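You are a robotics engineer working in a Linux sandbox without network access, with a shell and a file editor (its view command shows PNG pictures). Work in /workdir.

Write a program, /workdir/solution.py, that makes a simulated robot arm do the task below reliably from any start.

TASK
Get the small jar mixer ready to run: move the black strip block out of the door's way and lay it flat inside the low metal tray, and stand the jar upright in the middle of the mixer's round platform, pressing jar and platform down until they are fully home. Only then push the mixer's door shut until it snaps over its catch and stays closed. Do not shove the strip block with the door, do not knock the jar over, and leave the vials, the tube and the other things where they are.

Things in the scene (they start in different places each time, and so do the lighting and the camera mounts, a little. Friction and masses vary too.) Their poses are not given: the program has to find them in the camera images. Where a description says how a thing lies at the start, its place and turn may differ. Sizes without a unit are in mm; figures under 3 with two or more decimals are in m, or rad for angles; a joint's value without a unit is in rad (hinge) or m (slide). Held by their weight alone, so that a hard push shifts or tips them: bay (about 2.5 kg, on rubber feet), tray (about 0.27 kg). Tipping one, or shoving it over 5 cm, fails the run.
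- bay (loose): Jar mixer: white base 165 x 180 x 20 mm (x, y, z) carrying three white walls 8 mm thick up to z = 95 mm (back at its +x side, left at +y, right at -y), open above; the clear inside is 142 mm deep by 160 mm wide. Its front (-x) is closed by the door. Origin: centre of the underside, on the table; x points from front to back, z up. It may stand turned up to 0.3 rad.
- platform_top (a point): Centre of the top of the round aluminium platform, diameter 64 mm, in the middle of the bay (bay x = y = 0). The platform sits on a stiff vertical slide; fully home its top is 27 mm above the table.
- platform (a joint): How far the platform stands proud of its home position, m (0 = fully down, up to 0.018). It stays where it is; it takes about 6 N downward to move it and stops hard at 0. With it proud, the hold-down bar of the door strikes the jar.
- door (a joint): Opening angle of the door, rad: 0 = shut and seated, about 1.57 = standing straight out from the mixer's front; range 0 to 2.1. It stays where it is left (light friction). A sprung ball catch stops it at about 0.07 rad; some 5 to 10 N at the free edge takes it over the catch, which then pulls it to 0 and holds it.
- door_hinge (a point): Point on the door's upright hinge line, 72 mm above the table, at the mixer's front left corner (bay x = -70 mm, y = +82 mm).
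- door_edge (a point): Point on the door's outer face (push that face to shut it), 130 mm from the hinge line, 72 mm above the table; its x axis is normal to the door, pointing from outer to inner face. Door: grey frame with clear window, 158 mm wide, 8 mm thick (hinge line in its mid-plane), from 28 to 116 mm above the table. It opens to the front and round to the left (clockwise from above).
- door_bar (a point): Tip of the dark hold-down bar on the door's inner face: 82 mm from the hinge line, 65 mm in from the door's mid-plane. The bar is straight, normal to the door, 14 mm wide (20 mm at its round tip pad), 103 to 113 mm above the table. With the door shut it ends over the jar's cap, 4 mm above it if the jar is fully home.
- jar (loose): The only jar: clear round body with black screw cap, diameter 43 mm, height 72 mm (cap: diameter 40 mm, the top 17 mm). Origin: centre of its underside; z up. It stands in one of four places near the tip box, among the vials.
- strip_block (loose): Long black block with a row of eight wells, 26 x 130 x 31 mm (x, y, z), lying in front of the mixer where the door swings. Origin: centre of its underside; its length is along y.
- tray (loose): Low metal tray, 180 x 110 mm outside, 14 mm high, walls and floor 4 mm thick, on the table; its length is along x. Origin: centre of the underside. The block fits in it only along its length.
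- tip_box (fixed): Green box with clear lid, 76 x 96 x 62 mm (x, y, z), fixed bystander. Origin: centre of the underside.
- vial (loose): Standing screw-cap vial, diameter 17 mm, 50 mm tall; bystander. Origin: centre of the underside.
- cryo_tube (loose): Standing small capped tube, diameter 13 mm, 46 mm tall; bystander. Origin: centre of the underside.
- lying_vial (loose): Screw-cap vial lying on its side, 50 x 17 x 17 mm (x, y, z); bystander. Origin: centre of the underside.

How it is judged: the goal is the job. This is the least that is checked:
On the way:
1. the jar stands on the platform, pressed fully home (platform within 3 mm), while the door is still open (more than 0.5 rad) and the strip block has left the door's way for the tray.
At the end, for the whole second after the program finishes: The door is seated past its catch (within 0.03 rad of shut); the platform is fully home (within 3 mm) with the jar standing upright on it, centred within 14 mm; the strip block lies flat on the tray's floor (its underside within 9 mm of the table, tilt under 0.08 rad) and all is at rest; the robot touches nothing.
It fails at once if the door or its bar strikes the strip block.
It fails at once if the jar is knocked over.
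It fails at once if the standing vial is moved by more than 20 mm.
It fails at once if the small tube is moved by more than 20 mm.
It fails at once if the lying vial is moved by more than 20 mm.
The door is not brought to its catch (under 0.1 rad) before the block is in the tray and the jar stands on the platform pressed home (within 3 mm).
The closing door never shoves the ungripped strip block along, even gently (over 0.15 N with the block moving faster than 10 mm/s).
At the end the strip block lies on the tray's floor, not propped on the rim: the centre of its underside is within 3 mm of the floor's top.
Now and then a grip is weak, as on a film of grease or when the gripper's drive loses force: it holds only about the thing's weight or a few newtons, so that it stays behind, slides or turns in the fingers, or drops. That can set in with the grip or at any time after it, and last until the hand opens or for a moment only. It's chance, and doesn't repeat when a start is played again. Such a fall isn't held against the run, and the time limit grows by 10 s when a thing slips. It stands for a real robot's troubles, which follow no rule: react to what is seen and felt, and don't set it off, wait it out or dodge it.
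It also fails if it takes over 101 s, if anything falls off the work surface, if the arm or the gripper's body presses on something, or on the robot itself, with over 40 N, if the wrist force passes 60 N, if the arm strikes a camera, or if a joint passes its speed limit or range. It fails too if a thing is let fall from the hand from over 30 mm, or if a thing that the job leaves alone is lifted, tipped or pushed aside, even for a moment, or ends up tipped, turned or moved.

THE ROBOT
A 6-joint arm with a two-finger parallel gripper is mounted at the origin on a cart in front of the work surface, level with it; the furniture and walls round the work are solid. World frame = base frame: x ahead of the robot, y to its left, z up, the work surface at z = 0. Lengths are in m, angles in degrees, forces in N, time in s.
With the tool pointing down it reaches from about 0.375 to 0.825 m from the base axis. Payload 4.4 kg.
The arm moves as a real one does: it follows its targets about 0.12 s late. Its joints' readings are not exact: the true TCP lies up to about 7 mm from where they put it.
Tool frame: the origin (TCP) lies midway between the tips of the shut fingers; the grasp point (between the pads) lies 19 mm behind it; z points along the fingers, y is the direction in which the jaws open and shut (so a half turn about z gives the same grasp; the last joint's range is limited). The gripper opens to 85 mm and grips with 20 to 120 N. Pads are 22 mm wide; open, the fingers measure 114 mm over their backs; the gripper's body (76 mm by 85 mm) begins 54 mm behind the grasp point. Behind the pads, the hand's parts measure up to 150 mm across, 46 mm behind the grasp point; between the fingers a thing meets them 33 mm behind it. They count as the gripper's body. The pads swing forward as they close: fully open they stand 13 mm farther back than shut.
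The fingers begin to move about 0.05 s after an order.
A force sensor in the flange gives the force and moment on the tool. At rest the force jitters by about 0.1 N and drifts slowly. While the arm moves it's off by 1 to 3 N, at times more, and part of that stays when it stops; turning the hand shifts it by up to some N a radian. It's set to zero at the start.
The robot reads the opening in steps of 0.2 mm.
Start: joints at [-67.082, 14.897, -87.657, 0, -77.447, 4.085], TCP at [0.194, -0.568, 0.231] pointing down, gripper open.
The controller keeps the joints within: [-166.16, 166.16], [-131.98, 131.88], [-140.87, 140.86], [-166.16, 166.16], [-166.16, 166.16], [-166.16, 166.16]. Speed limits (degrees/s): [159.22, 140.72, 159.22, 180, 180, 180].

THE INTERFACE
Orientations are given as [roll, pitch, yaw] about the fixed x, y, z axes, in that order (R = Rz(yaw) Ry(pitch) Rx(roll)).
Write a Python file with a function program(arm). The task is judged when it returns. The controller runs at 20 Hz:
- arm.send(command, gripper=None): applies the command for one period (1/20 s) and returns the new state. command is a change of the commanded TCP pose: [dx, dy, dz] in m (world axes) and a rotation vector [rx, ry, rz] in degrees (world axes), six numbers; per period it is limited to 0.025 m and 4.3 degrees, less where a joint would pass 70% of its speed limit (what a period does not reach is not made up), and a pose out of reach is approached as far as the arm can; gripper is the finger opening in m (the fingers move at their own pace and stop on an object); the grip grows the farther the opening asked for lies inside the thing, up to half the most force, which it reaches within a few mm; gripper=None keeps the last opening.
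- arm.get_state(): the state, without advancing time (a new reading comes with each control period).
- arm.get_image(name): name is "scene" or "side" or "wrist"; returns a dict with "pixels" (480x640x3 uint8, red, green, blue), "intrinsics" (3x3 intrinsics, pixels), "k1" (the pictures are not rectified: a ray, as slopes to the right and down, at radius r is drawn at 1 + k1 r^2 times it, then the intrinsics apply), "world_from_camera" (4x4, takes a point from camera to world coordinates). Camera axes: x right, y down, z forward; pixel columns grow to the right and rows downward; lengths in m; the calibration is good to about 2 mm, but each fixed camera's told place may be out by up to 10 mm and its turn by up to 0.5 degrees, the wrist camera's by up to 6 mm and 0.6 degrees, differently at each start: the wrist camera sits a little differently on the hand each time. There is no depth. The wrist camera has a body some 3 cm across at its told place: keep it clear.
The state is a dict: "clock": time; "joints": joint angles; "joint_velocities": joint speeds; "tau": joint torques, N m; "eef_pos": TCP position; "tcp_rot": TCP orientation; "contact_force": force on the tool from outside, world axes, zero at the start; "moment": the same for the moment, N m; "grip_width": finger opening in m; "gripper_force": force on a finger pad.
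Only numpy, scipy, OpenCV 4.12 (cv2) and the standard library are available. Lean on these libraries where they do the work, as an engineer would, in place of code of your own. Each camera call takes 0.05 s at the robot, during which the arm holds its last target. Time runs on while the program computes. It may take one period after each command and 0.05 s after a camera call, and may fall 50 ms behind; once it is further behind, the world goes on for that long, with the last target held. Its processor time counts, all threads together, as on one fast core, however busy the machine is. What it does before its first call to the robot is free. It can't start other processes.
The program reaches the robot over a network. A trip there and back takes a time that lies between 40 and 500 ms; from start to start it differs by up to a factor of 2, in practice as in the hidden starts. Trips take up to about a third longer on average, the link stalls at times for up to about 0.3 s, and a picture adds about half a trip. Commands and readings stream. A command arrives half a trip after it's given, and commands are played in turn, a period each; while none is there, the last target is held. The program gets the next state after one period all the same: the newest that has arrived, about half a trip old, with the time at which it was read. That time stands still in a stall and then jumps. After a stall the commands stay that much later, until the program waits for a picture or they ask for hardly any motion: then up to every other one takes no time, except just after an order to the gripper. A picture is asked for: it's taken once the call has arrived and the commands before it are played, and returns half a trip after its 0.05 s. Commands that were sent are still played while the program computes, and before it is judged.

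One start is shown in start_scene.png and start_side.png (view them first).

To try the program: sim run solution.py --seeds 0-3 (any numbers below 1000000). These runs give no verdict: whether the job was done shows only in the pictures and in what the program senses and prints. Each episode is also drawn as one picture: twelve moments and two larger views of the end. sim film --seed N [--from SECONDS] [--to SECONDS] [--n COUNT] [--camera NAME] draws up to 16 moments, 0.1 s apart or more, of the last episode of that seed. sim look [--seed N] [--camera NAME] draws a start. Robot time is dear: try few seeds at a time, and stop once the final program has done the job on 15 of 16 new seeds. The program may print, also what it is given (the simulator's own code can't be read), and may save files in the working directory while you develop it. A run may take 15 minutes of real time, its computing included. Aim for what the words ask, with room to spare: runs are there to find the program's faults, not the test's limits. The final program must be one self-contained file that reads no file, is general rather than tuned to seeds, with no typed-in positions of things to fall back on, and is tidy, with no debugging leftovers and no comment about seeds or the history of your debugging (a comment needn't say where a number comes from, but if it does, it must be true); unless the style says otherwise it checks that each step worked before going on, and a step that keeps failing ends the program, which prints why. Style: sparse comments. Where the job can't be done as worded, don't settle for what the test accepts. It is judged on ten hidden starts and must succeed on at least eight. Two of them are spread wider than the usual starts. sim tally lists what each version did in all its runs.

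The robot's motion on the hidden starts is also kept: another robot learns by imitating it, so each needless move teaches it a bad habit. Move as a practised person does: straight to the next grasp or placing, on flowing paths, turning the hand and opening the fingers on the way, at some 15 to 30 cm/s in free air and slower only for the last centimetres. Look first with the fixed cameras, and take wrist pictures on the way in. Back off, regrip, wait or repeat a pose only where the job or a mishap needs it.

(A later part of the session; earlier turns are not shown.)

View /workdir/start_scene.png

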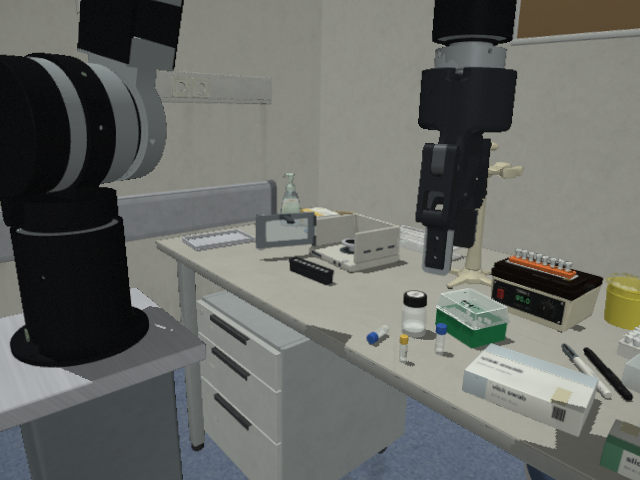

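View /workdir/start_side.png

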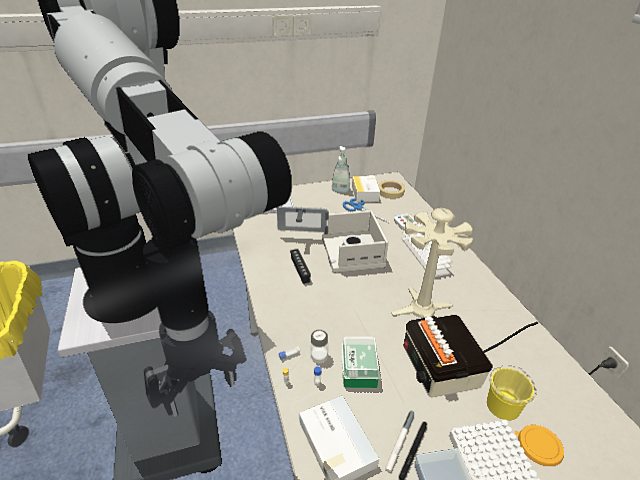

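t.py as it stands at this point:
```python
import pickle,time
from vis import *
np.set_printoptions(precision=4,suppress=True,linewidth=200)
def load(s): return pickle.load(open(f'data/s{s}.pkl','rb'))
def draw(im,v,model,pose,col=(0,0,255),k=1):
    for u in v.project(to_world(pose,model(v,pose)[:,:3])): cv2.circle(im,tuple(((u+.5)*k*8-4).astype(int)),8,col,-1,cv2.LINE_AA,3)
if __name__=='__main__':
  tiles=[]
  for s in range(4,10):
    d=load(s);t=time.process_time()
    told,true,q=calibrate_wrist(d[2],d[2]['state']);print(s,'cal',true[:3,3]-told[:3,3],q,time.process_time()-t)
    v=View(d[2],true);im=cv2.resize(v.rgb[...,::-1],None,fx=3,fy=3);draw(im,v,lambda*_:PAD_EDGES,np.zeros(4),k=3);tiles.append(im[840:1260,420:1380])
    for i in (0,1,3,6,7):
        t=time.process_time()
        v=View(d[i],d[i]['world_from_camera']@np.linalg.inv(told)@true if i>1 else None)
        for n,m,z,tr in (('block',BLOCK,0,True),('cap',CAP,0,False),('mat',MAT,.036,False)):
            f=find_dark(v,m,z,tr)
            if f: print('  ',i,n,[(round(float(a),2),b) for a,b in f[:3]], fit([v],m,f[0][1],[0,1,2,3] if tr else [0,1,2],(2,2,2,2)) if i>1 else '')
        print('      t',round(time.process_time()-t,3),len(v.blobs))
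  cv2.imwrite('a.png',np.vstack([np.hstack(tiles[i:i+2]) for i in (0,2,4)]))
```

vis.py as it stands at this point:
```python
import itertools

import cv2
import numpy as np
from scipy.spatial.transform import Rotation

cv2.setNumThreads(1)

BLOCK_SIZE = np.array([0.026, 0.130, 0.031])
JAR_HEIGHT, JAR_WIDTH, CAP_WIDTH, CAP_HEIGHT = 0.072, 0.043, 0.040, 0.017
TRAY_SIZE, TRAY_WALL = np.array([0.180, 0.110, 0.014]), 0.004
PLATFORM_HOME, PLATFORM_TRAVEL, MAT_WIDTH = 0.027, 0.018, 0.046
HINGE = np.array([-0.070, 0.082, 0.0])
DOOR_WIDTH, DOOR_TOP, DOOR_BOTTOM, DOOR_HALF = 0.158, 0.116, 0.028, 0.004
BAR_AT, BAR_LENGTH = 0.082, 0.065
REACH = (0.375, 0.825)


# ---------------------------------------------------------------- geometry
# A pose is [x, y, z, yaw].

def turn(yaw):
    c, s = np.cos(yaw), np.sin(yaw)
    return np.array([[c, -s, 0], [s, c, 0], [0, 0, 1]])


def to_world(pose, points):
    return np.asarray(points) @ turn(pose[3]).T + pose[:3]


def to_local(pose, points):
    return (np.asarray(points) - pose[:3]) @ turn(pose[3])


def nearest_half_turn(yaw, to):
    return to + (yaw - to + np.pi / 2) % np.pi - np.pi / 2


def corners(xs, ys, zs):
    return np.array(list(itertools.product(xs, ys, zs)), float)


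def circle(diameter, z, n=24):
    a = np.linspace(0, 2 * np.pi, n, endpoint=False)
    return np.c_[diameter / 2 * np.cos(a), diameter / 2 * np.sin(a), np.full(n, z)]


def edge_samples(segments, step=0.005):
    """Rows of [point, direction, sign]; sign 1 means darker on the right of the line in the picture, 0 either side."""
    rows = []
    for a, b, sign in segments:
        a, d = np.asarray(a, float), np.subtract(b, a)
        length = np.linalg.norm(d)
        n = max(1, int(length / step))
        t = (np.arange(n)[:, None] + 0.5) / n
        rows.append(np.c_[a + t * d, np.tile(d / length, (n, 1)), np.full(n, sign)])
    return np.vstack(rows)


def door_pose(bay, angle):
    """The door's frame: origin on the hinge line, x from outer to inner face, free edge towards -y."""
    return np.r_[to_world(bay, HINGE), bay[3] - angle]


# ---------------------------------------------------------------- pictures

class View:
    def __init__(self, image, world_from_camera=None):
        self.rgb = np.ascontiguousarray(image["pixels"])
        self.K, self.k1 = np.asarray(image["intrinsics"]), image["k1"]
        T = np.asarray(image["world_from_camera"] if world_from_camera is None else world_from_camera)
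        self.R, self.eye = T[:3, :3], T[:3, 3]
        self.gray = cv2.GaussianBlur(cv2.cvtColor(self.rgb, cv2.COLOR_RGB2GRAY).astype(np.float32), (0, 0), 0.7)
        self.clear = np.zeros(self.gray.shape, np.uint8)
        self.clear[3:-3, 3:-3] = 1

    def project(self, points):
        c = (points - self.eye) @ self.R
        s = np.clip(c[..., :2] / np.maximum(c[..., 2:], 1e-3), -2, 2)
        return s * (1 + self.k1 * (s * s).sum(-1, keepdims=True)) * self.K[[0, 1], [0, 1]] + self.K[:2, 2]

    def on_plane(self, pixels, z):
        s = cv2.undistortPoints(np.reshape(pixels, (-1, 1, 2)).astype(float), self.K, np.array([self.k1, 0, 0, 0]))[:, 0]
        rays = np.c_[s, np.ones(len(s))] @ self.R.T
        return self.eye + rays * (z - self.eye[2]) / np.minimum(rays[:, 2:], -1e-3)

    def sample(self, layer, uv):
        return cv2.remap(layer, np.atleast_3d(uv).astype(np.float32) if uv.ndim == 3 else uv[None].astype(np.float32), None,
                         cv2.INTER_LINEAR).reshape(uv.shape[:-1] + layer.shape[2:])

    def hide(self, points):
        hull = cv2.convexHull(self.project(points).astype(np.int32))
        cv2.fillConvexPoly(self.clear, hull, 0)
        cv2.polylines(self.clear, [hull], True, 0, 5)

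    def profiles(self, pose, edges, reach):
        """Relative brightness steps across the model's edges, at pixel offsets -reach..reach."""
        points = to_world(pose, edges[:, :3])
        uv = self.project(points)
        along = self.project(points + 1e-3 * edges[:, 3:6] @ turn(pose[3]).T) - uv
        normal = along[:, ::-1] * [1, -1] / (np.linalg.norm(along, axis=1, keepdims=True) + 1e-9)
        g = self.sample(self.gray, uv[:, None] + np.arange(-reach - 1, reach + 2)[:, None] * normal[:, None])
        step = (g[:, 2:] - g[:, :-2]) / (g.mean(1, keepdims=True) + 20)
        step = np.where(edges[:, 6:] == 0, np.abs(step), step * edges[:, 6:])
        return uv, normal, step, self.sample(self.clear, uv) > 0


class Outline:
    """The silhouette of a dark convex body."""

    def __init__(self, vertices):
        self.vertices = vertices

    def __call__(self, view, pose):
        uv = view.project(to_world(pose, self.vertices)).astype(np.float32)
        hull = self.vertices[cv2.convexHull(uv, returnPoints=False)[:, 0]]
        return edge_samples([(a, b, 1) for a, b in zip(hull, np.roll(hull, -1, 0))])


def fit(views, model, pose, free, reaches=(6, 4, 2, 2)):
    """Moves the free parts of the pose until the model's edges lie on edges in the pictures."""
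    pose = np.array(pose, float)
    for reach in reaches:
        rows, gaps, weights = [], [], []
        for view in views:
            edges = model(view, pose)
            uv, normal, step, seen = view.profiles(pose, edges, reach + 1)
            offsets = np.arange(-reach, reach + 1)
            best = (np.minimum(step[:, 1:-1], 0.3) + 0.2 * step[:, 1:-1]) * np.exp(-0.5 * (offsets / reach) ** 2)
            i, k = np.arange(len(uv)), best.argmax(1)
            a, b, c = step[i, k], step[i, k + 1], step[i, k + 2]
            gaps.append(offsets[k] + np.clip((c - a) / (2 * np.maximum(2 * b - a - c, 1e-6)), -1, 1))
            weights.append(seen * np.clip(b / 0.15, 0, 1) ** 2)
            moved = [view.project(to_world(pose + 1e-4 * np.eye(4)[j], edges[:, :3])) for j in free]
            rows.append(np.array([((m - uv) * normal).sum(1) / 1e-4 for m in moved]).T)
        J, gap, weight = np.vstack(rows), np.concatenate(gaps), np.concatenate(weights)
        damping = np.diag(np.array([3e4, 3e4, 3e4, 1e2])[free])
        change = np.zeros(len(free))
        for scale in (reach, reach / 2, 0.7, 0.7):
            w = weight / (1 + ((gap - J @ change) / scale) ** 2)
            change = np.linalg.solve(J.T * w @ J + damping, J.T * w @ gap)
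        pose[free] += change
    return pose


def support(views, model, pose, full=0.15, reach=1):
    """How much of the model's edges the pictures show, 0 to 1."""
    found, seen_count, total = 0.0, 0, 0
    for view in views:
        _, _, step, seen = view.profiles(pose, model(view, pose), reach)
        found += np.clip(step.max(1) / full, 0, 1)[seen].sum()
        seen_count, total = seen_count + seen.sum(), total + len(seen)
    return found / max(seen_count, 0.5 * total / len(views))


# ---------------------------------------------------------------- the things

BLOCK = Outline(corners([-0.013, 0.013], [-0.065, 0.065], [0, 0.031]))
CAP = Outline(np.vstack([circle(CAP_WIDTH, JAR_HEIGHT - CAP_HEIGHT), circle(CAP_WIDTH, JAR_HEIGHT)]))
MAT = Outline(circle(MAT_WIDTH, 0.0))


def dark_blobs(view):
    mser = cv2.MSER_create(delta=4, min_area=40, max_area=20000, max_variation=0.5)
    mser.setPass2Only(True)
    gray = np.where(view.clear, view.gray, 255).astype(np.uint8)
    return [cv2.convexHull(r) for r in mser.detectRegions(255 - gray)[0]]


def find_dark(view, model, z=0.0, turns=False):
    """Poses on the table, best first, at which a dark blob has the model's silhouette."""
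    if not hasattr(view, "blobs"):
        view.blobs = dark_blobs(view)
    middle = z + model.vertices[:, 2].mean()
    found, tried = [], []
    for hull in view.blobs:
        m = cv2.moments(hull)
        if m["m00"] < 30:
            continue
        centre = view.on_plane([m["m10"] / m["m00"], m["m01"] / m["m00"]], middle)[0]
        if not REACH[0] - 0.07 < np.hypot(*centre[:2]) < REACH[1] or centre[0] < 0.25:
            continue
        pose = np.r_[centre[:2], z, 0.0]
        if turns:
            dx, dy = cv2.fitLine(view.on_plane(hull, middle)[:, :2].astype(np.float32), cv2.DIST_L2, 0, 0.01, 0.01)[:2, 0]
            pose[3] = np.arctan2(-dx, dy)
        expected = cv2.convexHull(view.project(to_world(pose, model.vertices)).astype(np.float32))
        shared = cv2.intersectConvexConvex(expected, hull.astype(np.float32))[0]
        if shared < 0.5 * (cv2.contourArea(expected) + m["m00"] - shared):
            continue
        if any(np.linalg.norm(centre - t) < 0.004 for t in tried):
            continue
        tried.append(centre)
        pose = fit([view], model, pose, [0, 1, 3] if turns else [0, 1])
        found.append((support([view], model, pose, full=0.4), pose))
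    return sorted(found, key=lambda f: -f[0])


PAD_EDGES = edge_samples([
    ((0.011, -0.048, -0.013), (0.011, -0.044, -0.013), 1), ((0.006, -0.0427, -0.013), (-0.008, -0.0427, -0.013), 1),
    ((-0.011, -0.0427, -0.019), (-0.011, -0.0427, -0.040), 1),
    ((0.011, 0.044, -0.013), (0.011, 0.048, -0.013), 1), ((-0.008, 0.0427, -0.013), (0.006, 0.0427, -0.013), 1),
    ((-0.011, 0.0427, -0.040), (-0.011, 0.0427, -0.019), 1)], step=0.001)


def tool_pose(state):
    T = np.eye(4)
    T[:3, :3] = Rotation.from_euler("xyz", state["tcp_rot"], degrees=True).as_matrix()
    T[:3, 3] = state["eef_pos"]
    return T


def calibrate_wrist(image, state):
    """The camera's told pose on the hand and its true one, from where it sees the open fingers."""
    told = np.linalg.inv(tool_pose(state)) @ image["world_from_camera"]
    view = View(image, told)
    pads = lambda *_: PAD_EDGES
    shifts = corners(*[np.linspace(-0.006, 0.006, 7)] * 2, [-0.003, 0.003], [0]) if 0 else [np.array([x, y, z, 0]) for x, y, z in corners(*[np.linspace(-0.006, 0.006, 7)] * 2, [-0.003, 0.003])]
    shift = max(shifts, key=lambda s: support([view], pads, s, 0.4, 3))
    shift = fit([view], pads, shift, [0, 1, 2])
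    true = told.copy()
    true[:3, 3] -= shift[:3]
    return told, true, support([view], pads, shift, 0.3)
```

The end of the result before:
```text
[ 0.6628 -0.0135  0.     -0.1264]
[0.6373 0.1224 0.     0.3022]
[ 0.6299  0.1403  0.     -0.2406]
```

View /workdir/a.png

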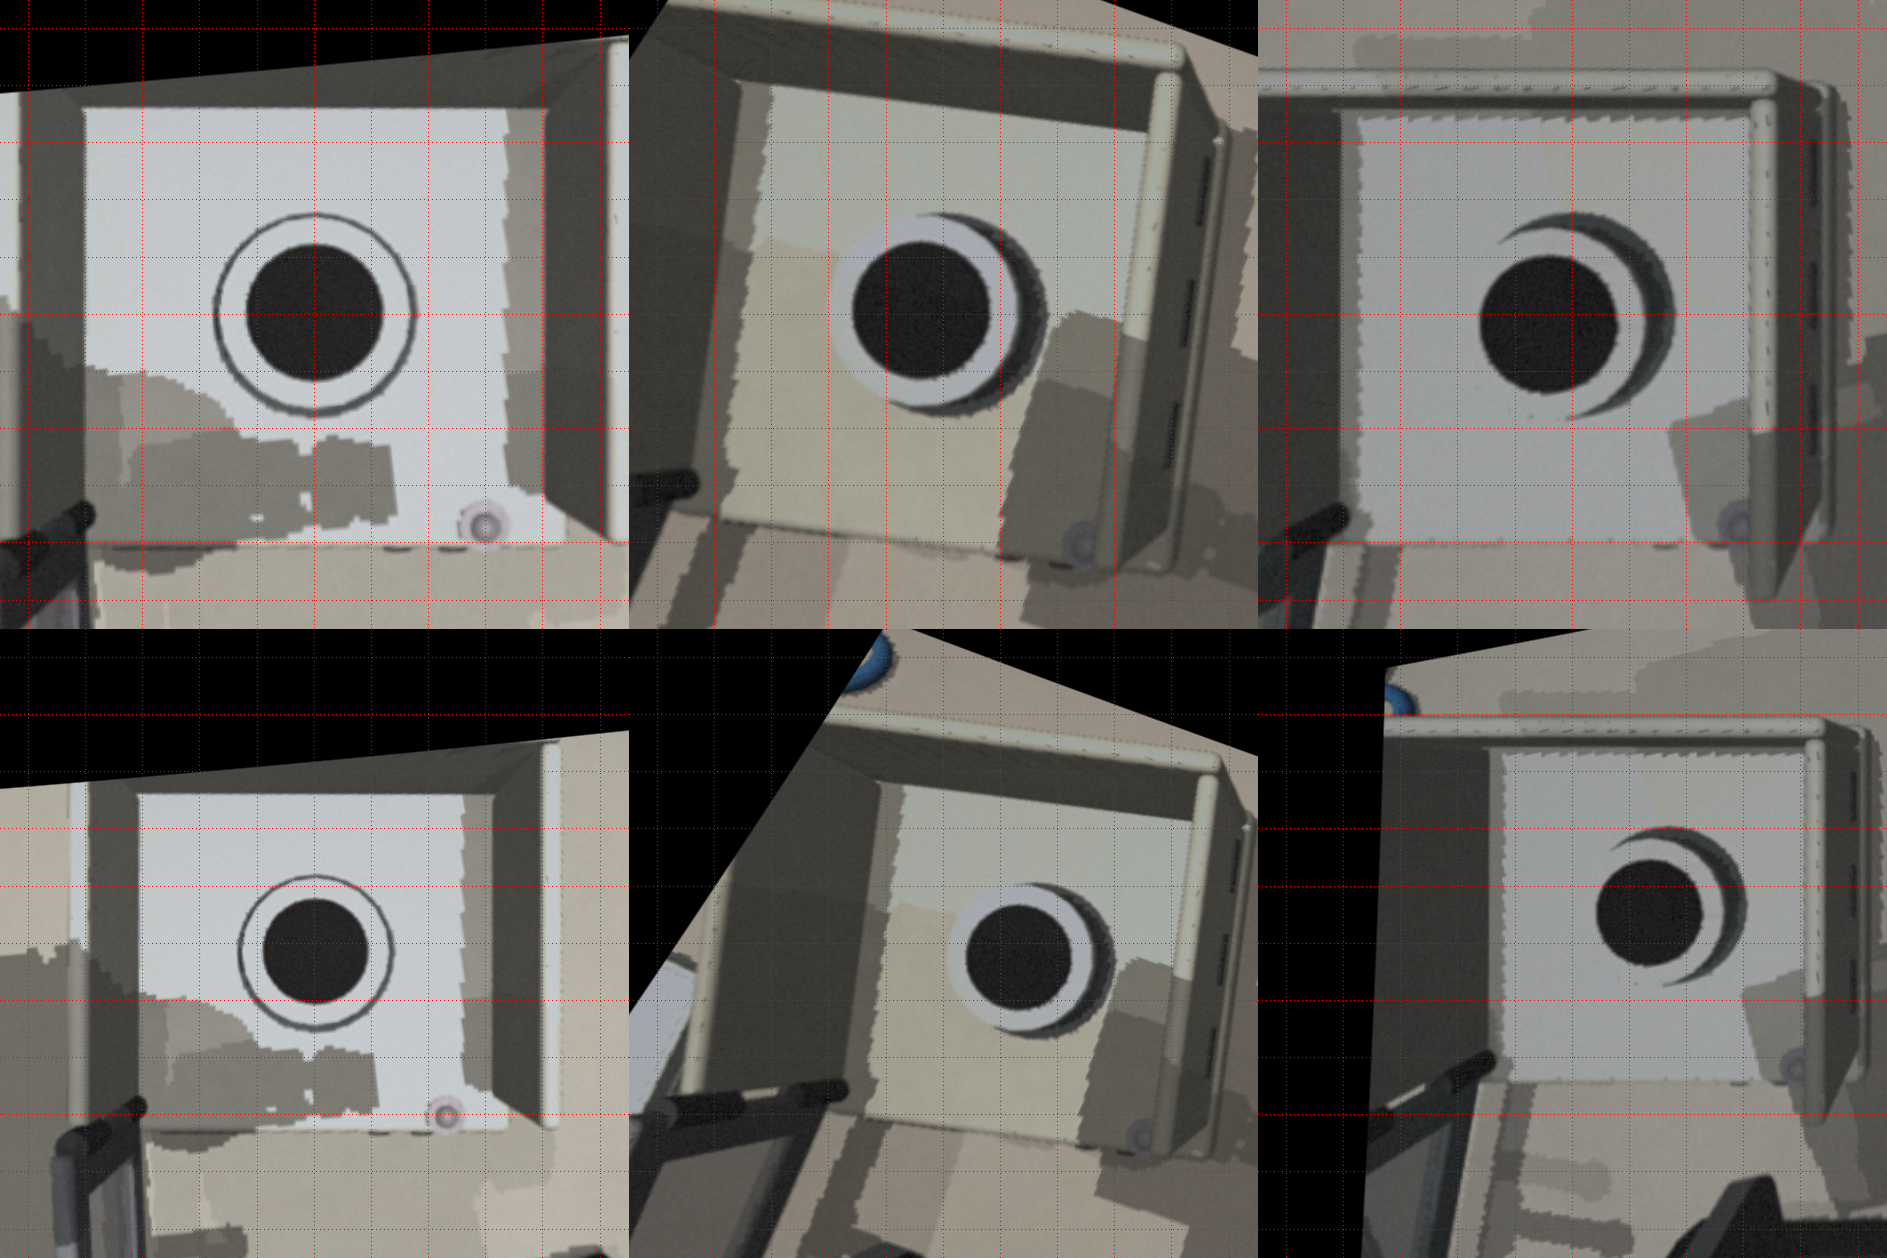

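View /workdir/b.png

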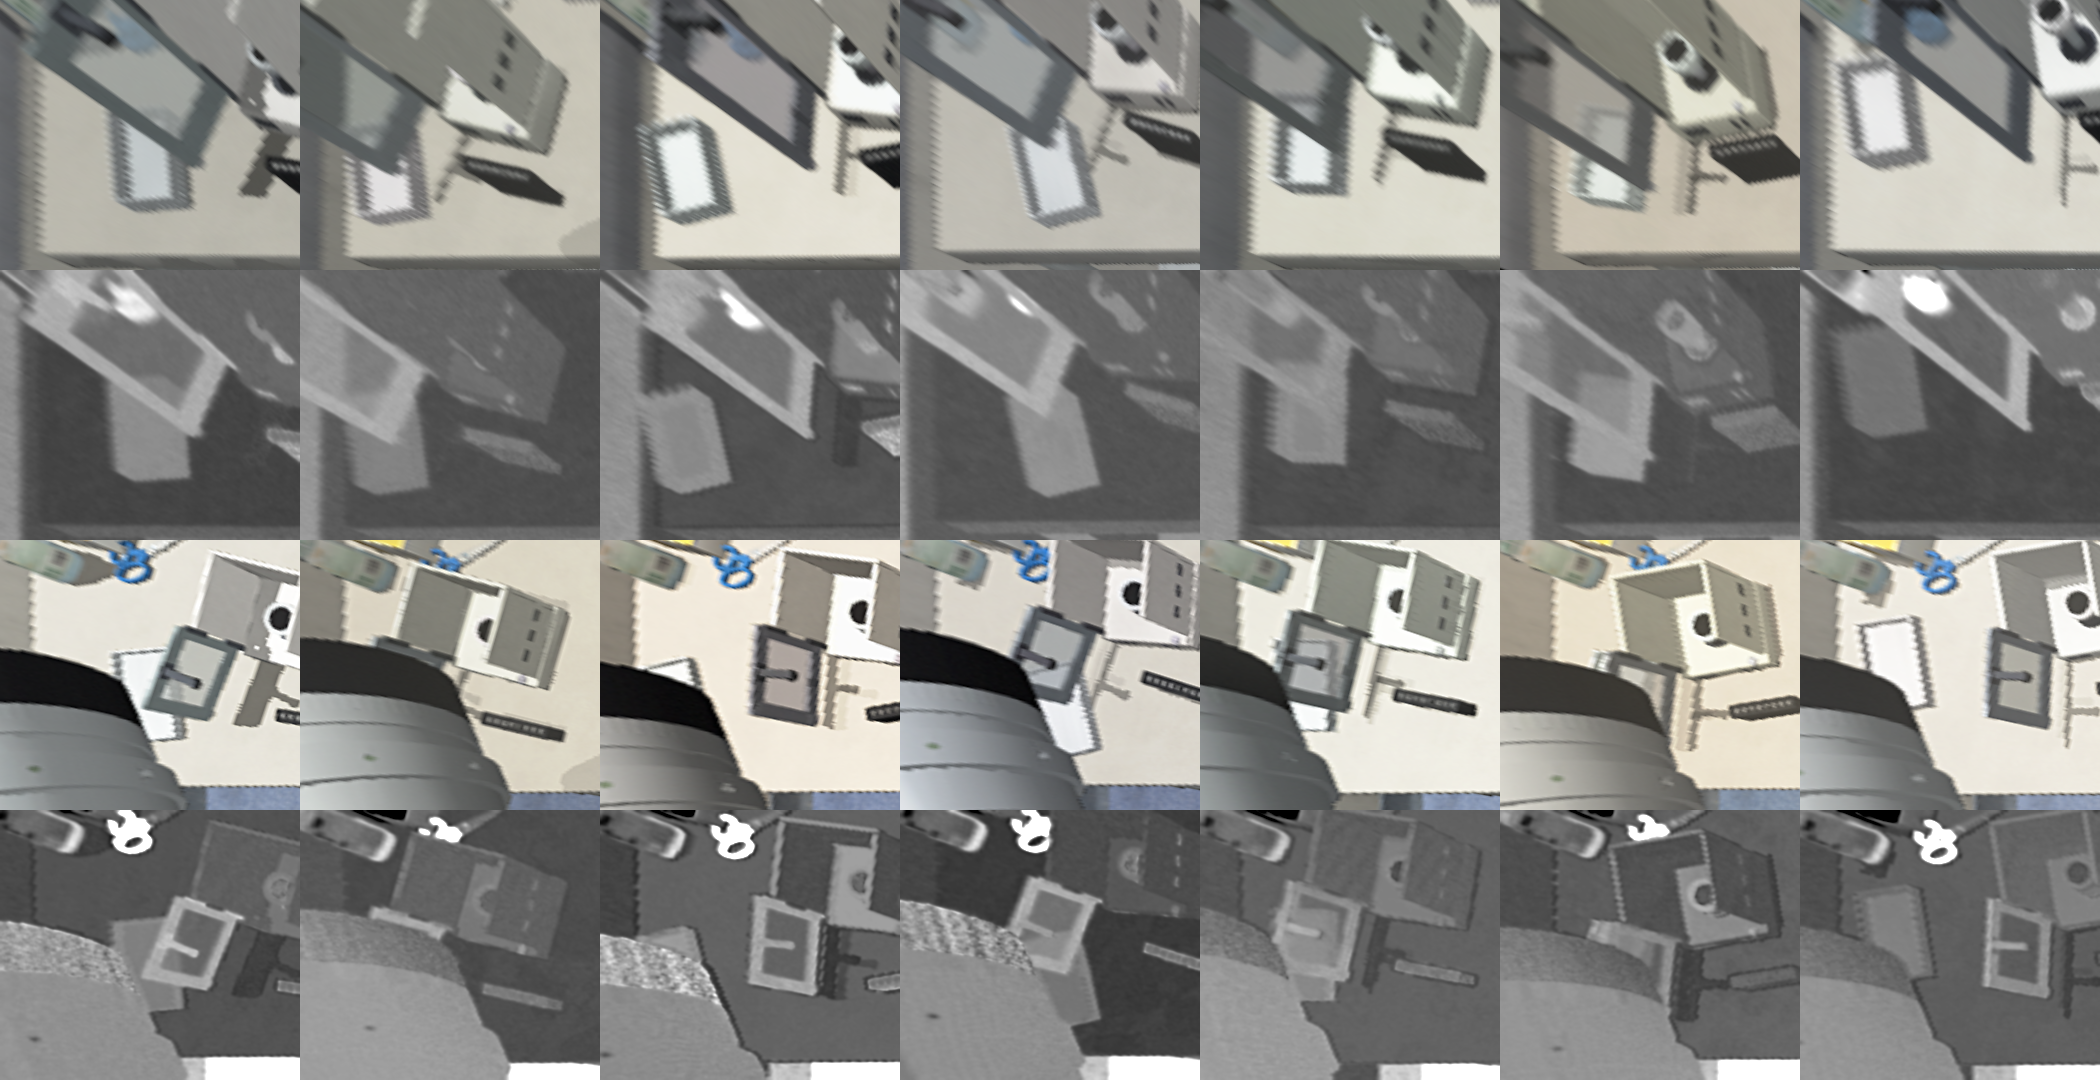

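```bash
cd /workdir; python3 - <<'E'
s=open('vis.py').read()
a=s.index("def edge_samples"); b=s.index("def door_pose")
s=s[:a]+'''def edge_samples(starts, ends, sign=0, step=0.005):
    """Rows of [point, direction, sign]; sign 1 means darker on the line's right in the picture, 0 on either side."""
    starts, spans = np.asarray(starts, float), np.subtract(ends, starts)
    lengths = np.linalg.norm(spans, axis=1)
    counts = np.maximum(1, (lengths / step).astype(int))
    i = np.repeat(np.arange(len(counts)), counts)
    t = (np.arange(len(i)) - (np.cumsum(counts) - counts)[i] + 0.5) / counts[i]
    return np.c_[starts[i] + t[:, None] * spans[i], spans[i] / lengths[i, None], np.full(len(i), sign)]


def loop_samples(points, sign=0):
    return edge_samples(points, np.roll(points, -1, 0), sign)


def rectangle(hx, hy, z):
    return np.array([[hx, hy, z], [-hx, hy, z], [-hx, -hy, z], [hx, -hy, z]])


'''+s[b:]
a=s.index("    def sample(");b=s.index("    def hide")
s=s[:a]+'''    def sample(self, layer, uv):
        grid = uv.reshape(-1, *uv.shape[-2:]).astype(np.float32)
        return cv2.remap(layer, grid, None, cv2.INTER_LINEAR).reshape(uv.shape[:-1])

'''+s[b:]
s=s.replace("return edge_samples([(a, b, 1) for a, b in zip(hull, np.roll(hull, -1, 0))])","return loop_samples(hull, 1)")
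a=s.index("# ---------------------------------------------------------------- the things")
s=s[:a]+'''def search(views, model, centre, half_span, yaws, step=0.008, keep=4):
    """The best fit of a model on the table, from a grid of places and turns round a centre."""
    offsets = corners(*[np.arange(-h, h + 1e-6, step) for h in half_span], [0]).astype(np.float32)
    scores = np.zeros((len(yaws), len(offsets)))
    for view in views:
        blur = 0.4 * step * view.K[0, 0] / np.linalg.norm(view.eye - centre)
        layers = view.edge_layers(blur)
        for score, yaw in zip(scores, yaws):
            pose = np.r_[centre, yaw]
            edges = model(view, pose)[::3]
            normal = view.profiles(pose, edges, 0)[1]
            bins = np.round(np.arctan2(normal[:, 1], normal[:, 0]) / np.pi * len(layers)).astype(int) % len(layers)
            uv = view.project(to_world(pose, edges[:, :3]).astype(np.float32) + offsets[:, None])
            u, v = np.clip(uv[..., 0], 0, 639).astype(int), np.clip(uv[..., 1], 0, 479).astype(int)
            score += layers[bins, v, u].mean(1)
    fits = []
    for _ in range(keep):
        i, j = np.unravel_index(scores.argmax(), scores.shape)
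        scores[max(0, i - 1):i + 2, np.linalg.norm(offsets - offsets[j], axis=1) < 1.5 * step] = 0
        pose = fit(views, model, np.r_[centre + offsets[j], yaws[i]], [0, 1, 3])
        fits.append((support(views, model, pose), pose))
    return max(fits, key=lambda f: f[0])


# ---------------------------------------------------------------- the things

BLOCK = Outline(corners([-0.0123, 0.0123], [-0.064, 0.064], [0.001, 0.030]))
CAP = Outline(np.vstack([circle(0.039, JAR_HEIGHT - CAP_HEIGHT), circle(0.039, JAR_HEIGHT)]))
MAT = Outline(circle(MAT_WIDTH, 0.0))
DOOR_SLAB = Outline(corners([-DOOR_HALF, DOOR_HALF], [-DOOR_WIDTH, 0], [DOOR_BOTTOM, DOOR_TOP]))
DOOR_BAR = Outline(corners([0.008, BAR_LENGTH + 0.005], [-BAR_AT - 0.007, -BAR_AT + 0.007], [0.103, 0.113]))
BAY_HULL = corners([-0.083, 0.083], [-0.09, 0.09], [0, 0.095])
WALLS = np.array([[[-0.064, 0.081, 0.02], [0.08, 0.087, 0.093]], [[-0.064, -0.087, 0.02], [0.08, -0.081, 0.093]],
                  [[0.073, -0.087, 0.02], [0.079, 0.087, 0.093]], [[-0.08, -0.087, 0], [0.08, 0.087, 0.019]]])
BAY_EDGES = edge_samples(*zip(
    *[((-0.06, s * y, z), (0.07, s * y, z)) for s in (-1, 1) for y, z in ((0.08, 0.02), (0.0805, 0.094), (0.0875, 0.094), (0.09, 0))],
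    *[((x, -0.078, z), (x, 0.078, z)) for x, z in ((0.072, 0.02), (0.0725, 0.094), (0.0795, 0.094), (-0.0815, 0.019))],
    *[((-0.064, y, 0.025), (-0.064, y, 0.09)) for y in (-0.084, 0.084)]))
TRAY_EDGES = np.vstack([loop_samples(rectangle(0.0895, 0.0545, 0.0135)), loop_samples(rectangle(0.0865, 0.0515, 0.0135)),
                        loop_samples(rectangle(0.086, 0.051, TRAY_WALL))])
PAD_EDGES = edge_samples(*zip(
    ((0.011, -0.048, -0.0165), (0.011, -0.044, -0.0165)), ((0.011, 0.044, -0.0165), (0.011, 0.049, -0.0165)),
    ((0.006, -0.0427, -0.013), (-0.007, -0.0427, -0.013)), ((-0.007, 0.0427, -0.013), (0.006, 0.0427, -0.013)),
    ((-0.011, -0.0427, -0.019), (-0.011, -0.0427, -0.04)), ((-0.011, 0.0427, -0.03), (-0.011, 0.0427, -0.019))),
    sign=1, step=0.001)


def bay_model(view, pose):
    """The mixer's edges that its own walls do not hide."""
    points = BAY_EDGES[:, None, :3]
    rays = to_local(pose, view.eye) - points + 1e-9
    t = (WALLS.transpose(1, 0, 2)[:, None] - points) / rays
    enter, leave = t.min(0).max(-1), t.max(0).min(-1)
    return BAY_EDGES[~((enter < leave) & (enter > 0)).any(1)]


def door_model(view, pose):
    return np.vstack([DOOR_SLAB(view, pose), DOOR_BAR(view, pose)])


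def tray_model(view, pose):
    return TRAY_EDGES


def find_dark(view, model, z=0.0, turns=False, near=None, within=0.06):
    """Fits, best first, of the model's silhouette to dark blobs within the arm's reach."""
    middle = z + model.vertices[:, 2].mean()
    matches = []
    for hull, pixel, area in view.dark_blobs():
        centre = view.on_plane(pixel, middle)[0]
        if not REACH[0] - 0.07 < np.hypot(*centre[:2]) < REACH[1]:
            continue
        if near is not None and np.linalg.norm(centre[:2] - near[:2]) > within:
            continue
        pose = np.r_[centre[:2], z, 0.0]
        if turns:
            dx, dy = cv2.fitLine(view.on_plane(hull, middle)[:, :2].astype(np.float32), cv2.DIST_L2, 0, 0.01, 0.01)[:2, 0]
            pose[3] = np.arctan2(-dx, dy)
        expected = cv2.convexHull(view.project(to_world(pose, model.vertices)).astype(np.float32))
        shared = cv2.intersectConvexConvex(expected, hull)[0]
        matches.append((shared / (cv2.contourArea(expected) + area - shared), pose))
    found, tried = [], []
    for overlap, pose in sorted(matches, key=lambda m: -m[0]):
        if overlap > 0.45 and len(tried) < 8 and all(np.linalg.norm(pose[:2] - t) > 0.01 for t in tried):
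            tried.append(pose[:2])
            pose = fit([view], model, pose, [0, 1, 3] if turns else [0, 1])
            found.append((support([view], model, pose, full=0.35), pose))
    return sorted(found, key=lambda f: -f[0])


def find_block(view, z=0.0, **where):
    return next((pose for score, pose in find_dark(view, BLOCK, z, True, **where) if score > 0.65), None)


def find_jar(view, z=0.0, **where):
    """The jar's cap is a dark ring round a white label."""
    for score, pose in find_dark(view, CAP, z, **where):
        label = np.median(view.sample(view.gray, view.project(to_world(pose, circle(0.016, JAR_HEIGHT)))))
        ring = np.percentile(view.sample(view.gray, view.project(to_world(pose, circle(0.035, JAR_HEIGHT)))), 25)
        if score > 0.55 and label > 1.4 * ring + 10:
            return pose
    return None


def find_door(views, bay, angles):
    best = max(angles, key=lambda a: support(views, door_model, door_pose(bay, a), 0.3, 2))
    pose = fit(views, door_model, door_pose(bay, best), [3])
    return support(views, door_model, pose, 0.3), bay[3] - pose[3]


def find_tray(view, centre, half_span, cell=0.005):
    """The place where a tray-sized patch is bluer than the table round it."""
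    xs, ys = [c + np.arange(-h - 0.13, h + 0.13, cell) for c, h in zip(centre, half_span)]
    uv = view.project(np.stack(np.broadcast_arrays(xs[:, None], ys, 0.008), -1))
    red, blue = [view.sample(cv2.blur(view.rgb[..., c].astype(np.float32), (3, 3)), uv) + 10 for c in (0, 2)]
    seen = view.sample(view.clear, uv) > 0
    tint, light = np.log(blue / red), red + blue
    bluer = np.clip((tint - np.percentile(tint[seen], 25) - 0.02) / 0.04, 0, 1)
    metal = bluer * (light > 0.45 * np.median(light[seen]))
    inside, outside = [(seen * m).astype(np.float32) for m in (2 * metal - 1, metal)]
    k = int(0.13 / cell)
    kernel = np.stack(np.broadcast_arrays(*np.ogrid[-k:k + 1, -k:k + 1], 0), -1) * cell
    best = (-np.inf, None)
    for yaw in np.arange(-np.pi / 2, np.pi / 2, 0.13):
        beyond = (np.abs(kernel @ turn(yaw)) - TRAY_SIZE / 2)[..., :2].max(-1)
        patch, ring = (beyond < 0).astype(np.float32), ((beyond > 0.004) & (beyond < 0.03)).astype(np.float32)
        score = (cv2.filter2D(inside, -1, patch / patch.sum()) - 1.2 * cv2.filter2D(outside, -1, ring / ring.sum()))[k:-k, k:-k]
        i, j = np.unravel_index(score.argmax(), score.shape)
        if score[i, j] > best[0]:
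            best = (score[i, j], np.array([xs[i + k], ys[j + k], 0, yaw]))
    return best


def tool_pose(state):
    T = np.eye(4)
    T[:3, :3] = Rotation.from_euler("xyz", state["tcp_rot"], degrees=True).as_matrix()
    T[:3, 3] = state["eef_pos"]
    return T


def calibrate_wrist(image, state):
    """The wrist camera's told and true pose on the hand, the latter from where it sees the open fingers."""
    told = np.linalg.inv(tool_pose(state)) @ image["world_from_camera"]
    view, pads = View(image, told), lambda *_: PAD_EDGES
    steps = np.linspace(-0.006, 0.006, 7)
    shifts = itertools.product(steps, steps, [-0.003, 0.003], [0])
    shift = fit([view], pads, max(map(np.array, shifts), key=lambda s: support([view], pads, s, 0.4, 3)), [0, 1, 2])
    true = told.copy()
    true[:3, 3] -= shift[:3]
    return told, true, support([view], pads, shift, 0.3)


def hand_parts(opening):
    """Convex pieces, in the tool frame, that cover the hand in the wrist picture."""
    inner, back = opening / 2, 0.013 * (opening / 0.085) ** 2
    parts = [corners([-0.03, 0.024], [-0.045, 0.045], [-0.12, -0.072])]
    for side in (-1, 1):
        parts.append(corners([-0.011, 0.011], side * np.array([inner, inner + 0.009]), [-back, -back - 0.04]))
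        parts.append(np.vstack([corners([-0.018, 0.018], side * np.array([inner, inner + 0.026]), [-back - 0.04]),
                                corners([-0.02, 0.02], side * np.array([0.01, 0.075]), [-0.075, -0.11])]))
    return parts
'''
s=s.replace('''    def profiles(''','''    def dark_blobs(self):
        """(hull, centre, area) of each dark patch."""
        if self.blobs is None:
            mser = cv2.MSER_create(delta=4, min_area=40, max_area=20000, max_variation=0.5)
            mser.setPass2Only(True)
            regions, boxes = mser.detectRegions(np.where(self.clear, 255 - self.gray, 0).astype(np.uint8))
            distinct = {tuple(box // 2): region for box, region in zip(boxes, regions)}.values()
            hulls = [cv2.convexHull(region).astype(np.float32) for region in distinct]
            self.blobs = [(hull, (m["m10"] / m["m00"], m["m01"] / m["m00"]), m["m00"])
                          for hull, m in zip(hulls, map(cv2.moments, hulls)) if m["m00"] > 30]
        return self.blobs

    def edge_layers(self, blur, count=8):
        """Blurred edge strength, a layer for each direction."""
        gx, gy = [cv2.Sobel(np.log(self.gray + 20), cv2.CV_32F, *d, scale=0.25) for d in ((1, 0), (0, 1))]
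        strength, direction = cv2.cartToPolar(gx, gy)
        strength = np.minimum(strength, 0.15) * self.clear
        return np.array([cv2.GaussianBlur(strength * np.cos(direction - np.float32(a)) ** 2 * 2 - strength, (0, 0), blur).clip(0)
                         for a in np.arange(count) * np.pi / count])

    def profiles(''').replace("        self.clear[3:-3, 3:-3] = 1\n","        self.clear[3:-3, 3:-3] = 1\n        self.blobs = None\n")
open('vis.py','w').write(s)
E
cat > t3.py <<'E'
from t import *
def wv(im,told,true,op=.085):
    v=View(im,im['world_from_camera']@np.linalg.inv(told)@true);T=im['world_from_camera']@np.linalg.inv(told)
    for p in hand_parts(op): v.hide(p@T[:3,:3].T+T[:3,3])
    return v
rows=[];T=time.process_time
for s in range(4,10):
    d=load(s);t=[T()];told,true,q=calibrate_wrist(d[2],d[2]['state']);print(s,true[:3,3]-told[:3,3],q)
    sc,si=View(d[0]),View(d[1]);b1=find_block(si);b0=find_block(sc,near=b1);jar=find_jar(si);t.append(T())
    w=wv(d[3],told,true);b=find_block(w,near=b1);t.append(T())
    print(' block',b0,b1,b,'jar',jar,find_jar(sc),find_jar(wv(d[6],told,true),near=jar));t[-1]=T()
    sc.eye=sc.eye+b[:3]-b0[:3];si.eye=si.eye+b[:3]-b1[:3]
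    q,bay=search([si],bay_model,b[:3]+[.16,.02,0],(.08,.12),np.arange(-.48,.49,.08));t.append(T())
    bay2=fit([si,w],bay_model,bay,[0,1,3])
    qd,a=find_door([sc,si,w],bay2,np.arange(.5,2.15,.04));t.append(T())
    w7=wv(d[7],told,true);bay3=fit([w7],bay_model,bay2,[0,1,3])
    print(' bay',q,bay,bay2,bay3,support([w7],bay_model,bay3),'door',qd,a,find_door([w7],bay3,[a]),'blk in bay',to_local(bay3,b[:3]),'in door',to_local(door_pose(bay2,a),b[:3]));t[-1]=T()
    for p in (to_world(bay2,BAY_HULL),to_world(door_pose(bay2,a),DOOR_SLAB.vertices),to_world(b,BLOCK.vertices)): sc.hide(p)
    qt,tr=find_tray(sc,bay2[:3]+[-.08,.36,0],(.2,.2));t.append(T())
    w5=wv(d[5],told,true)
    for p in (to_world(bay2,BAY_HULL),to_world(door_pose(bay2,a),DOOR_SLAB.vertices)): w5.hide(p)
    q2,tr2=find_tray(w5,tr,(.1,.1));tr3=fit([w5],tray_model,tr2,[0,1,3]);t.append(T())
    print(' tray',qt,tr,q2,tr2,tr3,support([w5],tray_model,tr3),'in door',to_local(door_pose(bay2,a),tr3[:3]));print(' t',np.diff(t))
    row=[]
    for v in (si,w,w5):
        im=(v.rgb[...,::-1]*(0.6+0.4*v.clear[...,None])).astype('u1');draw(im,v,bay_model,bay2);draw(im,v,door_model,door_pose(bay2,a),(0,255,0));draw(im,v,tray_model,tr3,(255,0,0));draw(im,v,BLOCK,b,(0,255,255));row.append(im)
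    rows.append(np.hstack(row))
cv2.imwrite('a.png',np.vstack(rows[:3]));cv2.imwrite('b.png',np.vstack(rows[3:]))
E
python3 t3.py
```

View /workdir/a.png

```text
4 [-0.002  -0.0014 -0.0038] 0.9747384896325829
 block [ 0.4454  0.1052  0.     -0.235 ] [ 0.4441  0.0941  0.     -0.2351] [ 0.4473  0.0896  0.     -0.2189] jar [ 0.4624 -0.4114  0.      0.    ] [ 0.2938 -0.7119  0.      0.    ] [ 0.4724 -0.4006  0.      0.    ]
 bay 0.9950004916438412 [ 0.6264  0.1227  0.     -0.2613] [ 0.6266  0.1225  0.     -0.2616] [ 0.6249  0.1213  0.     -0.2429] 0.5452306229955409 door 0.509145723106653 1.7455634466109067 (np.float64(0.11967539948482926), np.float64(1.6340849205115904)) blk in bay [-0.1647 -0.0735  0.    ] in door [ 0.1741 -0.0654  0.    ]
 tray 0.38632756 [ 0.3466  0.5525  0.     -0.0108] 2.569717e-16 [0.2916 0.6175 0.     1.0292] [0.2916 0.6175 0.     1.0292] 0.0 in door [-0.2385 -0.4296  0.    ]
 t [0.2399 0.1243 0.175  0.132  0.1106 0.0791]
5 [-0.0053 -0.0026 -0.0018] 0.9861140128095353
 block [ 0.4777 -0.0801  0.      0.1505] [ 0.4782 -0.0706  0.     -2.98  ] [ 0.4821 -0.075   0.     -2.9729] jar [ 0.4418 -0.2883  0.      0.    ] [ 0.294  -0.7102  0.      0.    ] [ 0.4494 -0.2902  0.      0.    ]
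 bay 0.9959227347539531 [ 0.6634 -0.014   0.     -0.1367] [ 0.6629 -0.014   0.     -0.1295] [ 0.6633 -0.0133  0.     -0.1278] 0.8158545544950151 door 0.8577509585464789 1.5216539309046253 (np.float64(0.6184759442956094), np.float64(1.511620219717582)) blk in bay [-0.1718 -0.0843  0.    ] in door [ 0.1607 -0.1094  0.    ]
 tray 0.5720209 [0.4829 0.376  0.     0.1192] 0.74938196 [0.4879 0.391  0.     0.2492] [0.4877 0.394  0.     0.2376] 0.8848808986127308 in door [-0.3073 -0.1415  0.    ]
 t [0.2545 0.1401 0.1311 0.0956 0.0878 0.0677]
6 [-0.001  -0.0031  0.0052] 0.9412167226867889
 block [ 0.5222 -0.0139  0.     -0.315 ] [ 0.5195 -0.0219  0.     -0.311 ] [ 0.5137 -0.0274  0.     -0.2962] jar [ 0.4754 -0.2471  0.      0.    ] [ 0.4798 -0.2424  0.      0.    ] [ 0.4712 -0.2538  0.      0.    ]
 bay 0.9998792491301344 [ 0.6865  0.035   0.     -0.0777] [ 0.6863  0.0364  0.     -0.0827] [ 0.6852  0.0365  0.     -0.0634] 0.8265864675586814 door 0.8375917380176126 1.8783718281597381 (np.float64(0.5224729970356812), np.float64(1.9045485772171844)) blk in bay [-0.1671 -0.0746  0.    ] in door [ 0.1817 -0.0438  0.    ]
 tray 0.5741856 [0.4563 0.2264 0.     0.3792] 0.60336107 [0.4663 0.2264 0.     0.2492] [0.4695 0.2266 0.     0.266 ] 0.9201134835717533 in door [-0.0364 -0.1813  0.    ]
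 t [0.1895 0.096  0.144  0.0912 0.0782 0.0603]
7 [-0.0009  0.0004  0.0022] 0.9715106596994164
 block [ 0.4938  0.0596  0.     -0.2153] [ 0.4929  0.0703  0.     -0.1795] [ 0.4997  0.0709  0.     -0.1746] jar [ 0.3839 -0.305   0.      0.    ] [ 0.2775 -0.7174  0.      0.    ] [ 0.393  -0.3086  0.      0.    ]
 bay 0.9974217467837865 [ 0.6842  0.1004  0.     -0.1709] [ 0.6846  0.1022  0.     -0.1795] [ 0.683   0.1002  0.     -0.1495] 0.8700963256766349 door 0.7903851667401166 1.5844985319084894 (np.float64(0.572313832937368), np.float64(1.6366589997455496)) blk in bay [-0.1769 -0.0562  0.    ] in door [ 0.1472 -0.1043  0.    ]
 tray 0.4732504 [0.4996 0.3372 0.     1.4192] 0.99525946 [ 0.5346  0.3422  0.     -0.0108] [ 0.5343  0.3394  0.     -0.0177] 0.9544669639743197 in door [-0.1229 -0.122   0.    ]
 t [0.1654 0.1132 0.1352 0.0831 0.0984 0.0791]
8 [-0.      0.001   0.0019] 0.9496447168179413
 block [0.4867 0.0142 0.     0.1382] [ 0.4818  0.0005  0.     -2.9931] [ 0.4815  0.0221  0.     -2.9844] jar [ 0.5211 -0.3977  0.      0.    ] [ 0.5303 -0.3846  0.      0.    ] [ 0.5246 -0.3814  0.      0.    ]
 bay 0.9939786815519563 [0.6356 0.1167 0.     0.1469] [0.6372 0.1152 0.     0.1707] [0.6388 0.113  0.     0.1642] 0.6777808821203118 door 0.610755006413689 1.9160962294085024 (np.float64(0.334532724504765), np.float64(1.9686626672884597)) blk in bay [-0.17  -0.064  0.   ] in door [ 0.1722 -0.0435  0.    ]
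 tray 0.38838553 [ 0.3672  0.5502  0.     -0.0108] 0.045117438 [ 0.4622  0.5302  0.     -0.0108] [ 0.462   0.5269  0.     -0.0026] 0.4498948803894616 in door [-0.3216 -0.1504  0.    ]
 t [0.2057 0.1076 0.1629 0.1166 0.0965 0.0741]
9 [-0.0011 -0.0036  0.0021] 0.9409381575622963
 block [ 0.5391 -0.123   0.      0.0898] [ 0.5241 -0.131   0.     -3.0179] [ 0.5354 -0.1325  0.     -3.0065] jar [ 0.4288 -0.3462  0.      0.    ] [ 0.4406 -0.3407  0.      0.    ] [ 0.4426 -0.3462  0.      0.    ]
 bay 0.9935106930385887 [ 0.6859 -0.05    0.      0.163 ] [ 0.6864 -0.0487  0.      0.169 ] [ 0.6893 -0.0468  0.      0.164 ] 0.8510324391503388 door 0.8160379640738388 1.7825564352370462 (np.float64(0.5879617747915996), np.float64(1.7627187457967932)) blk in bay [-0.1658 -0.0594  0.    ] in door [ 0.1556 -0.0617  0.    ]
 tray 0.5936729 [0.5864 0.3763 0.     0.2492] 0.87703663 [0.5814 0.3613 0.     0.1192] [0.5825 0.3566 0.     0.1691] 0.9639673354536421 in door [-0.335  -0.0355  0.    ]
 t [0.2072 0.121  0.188  0.1242 0.1042 0.0829]
```

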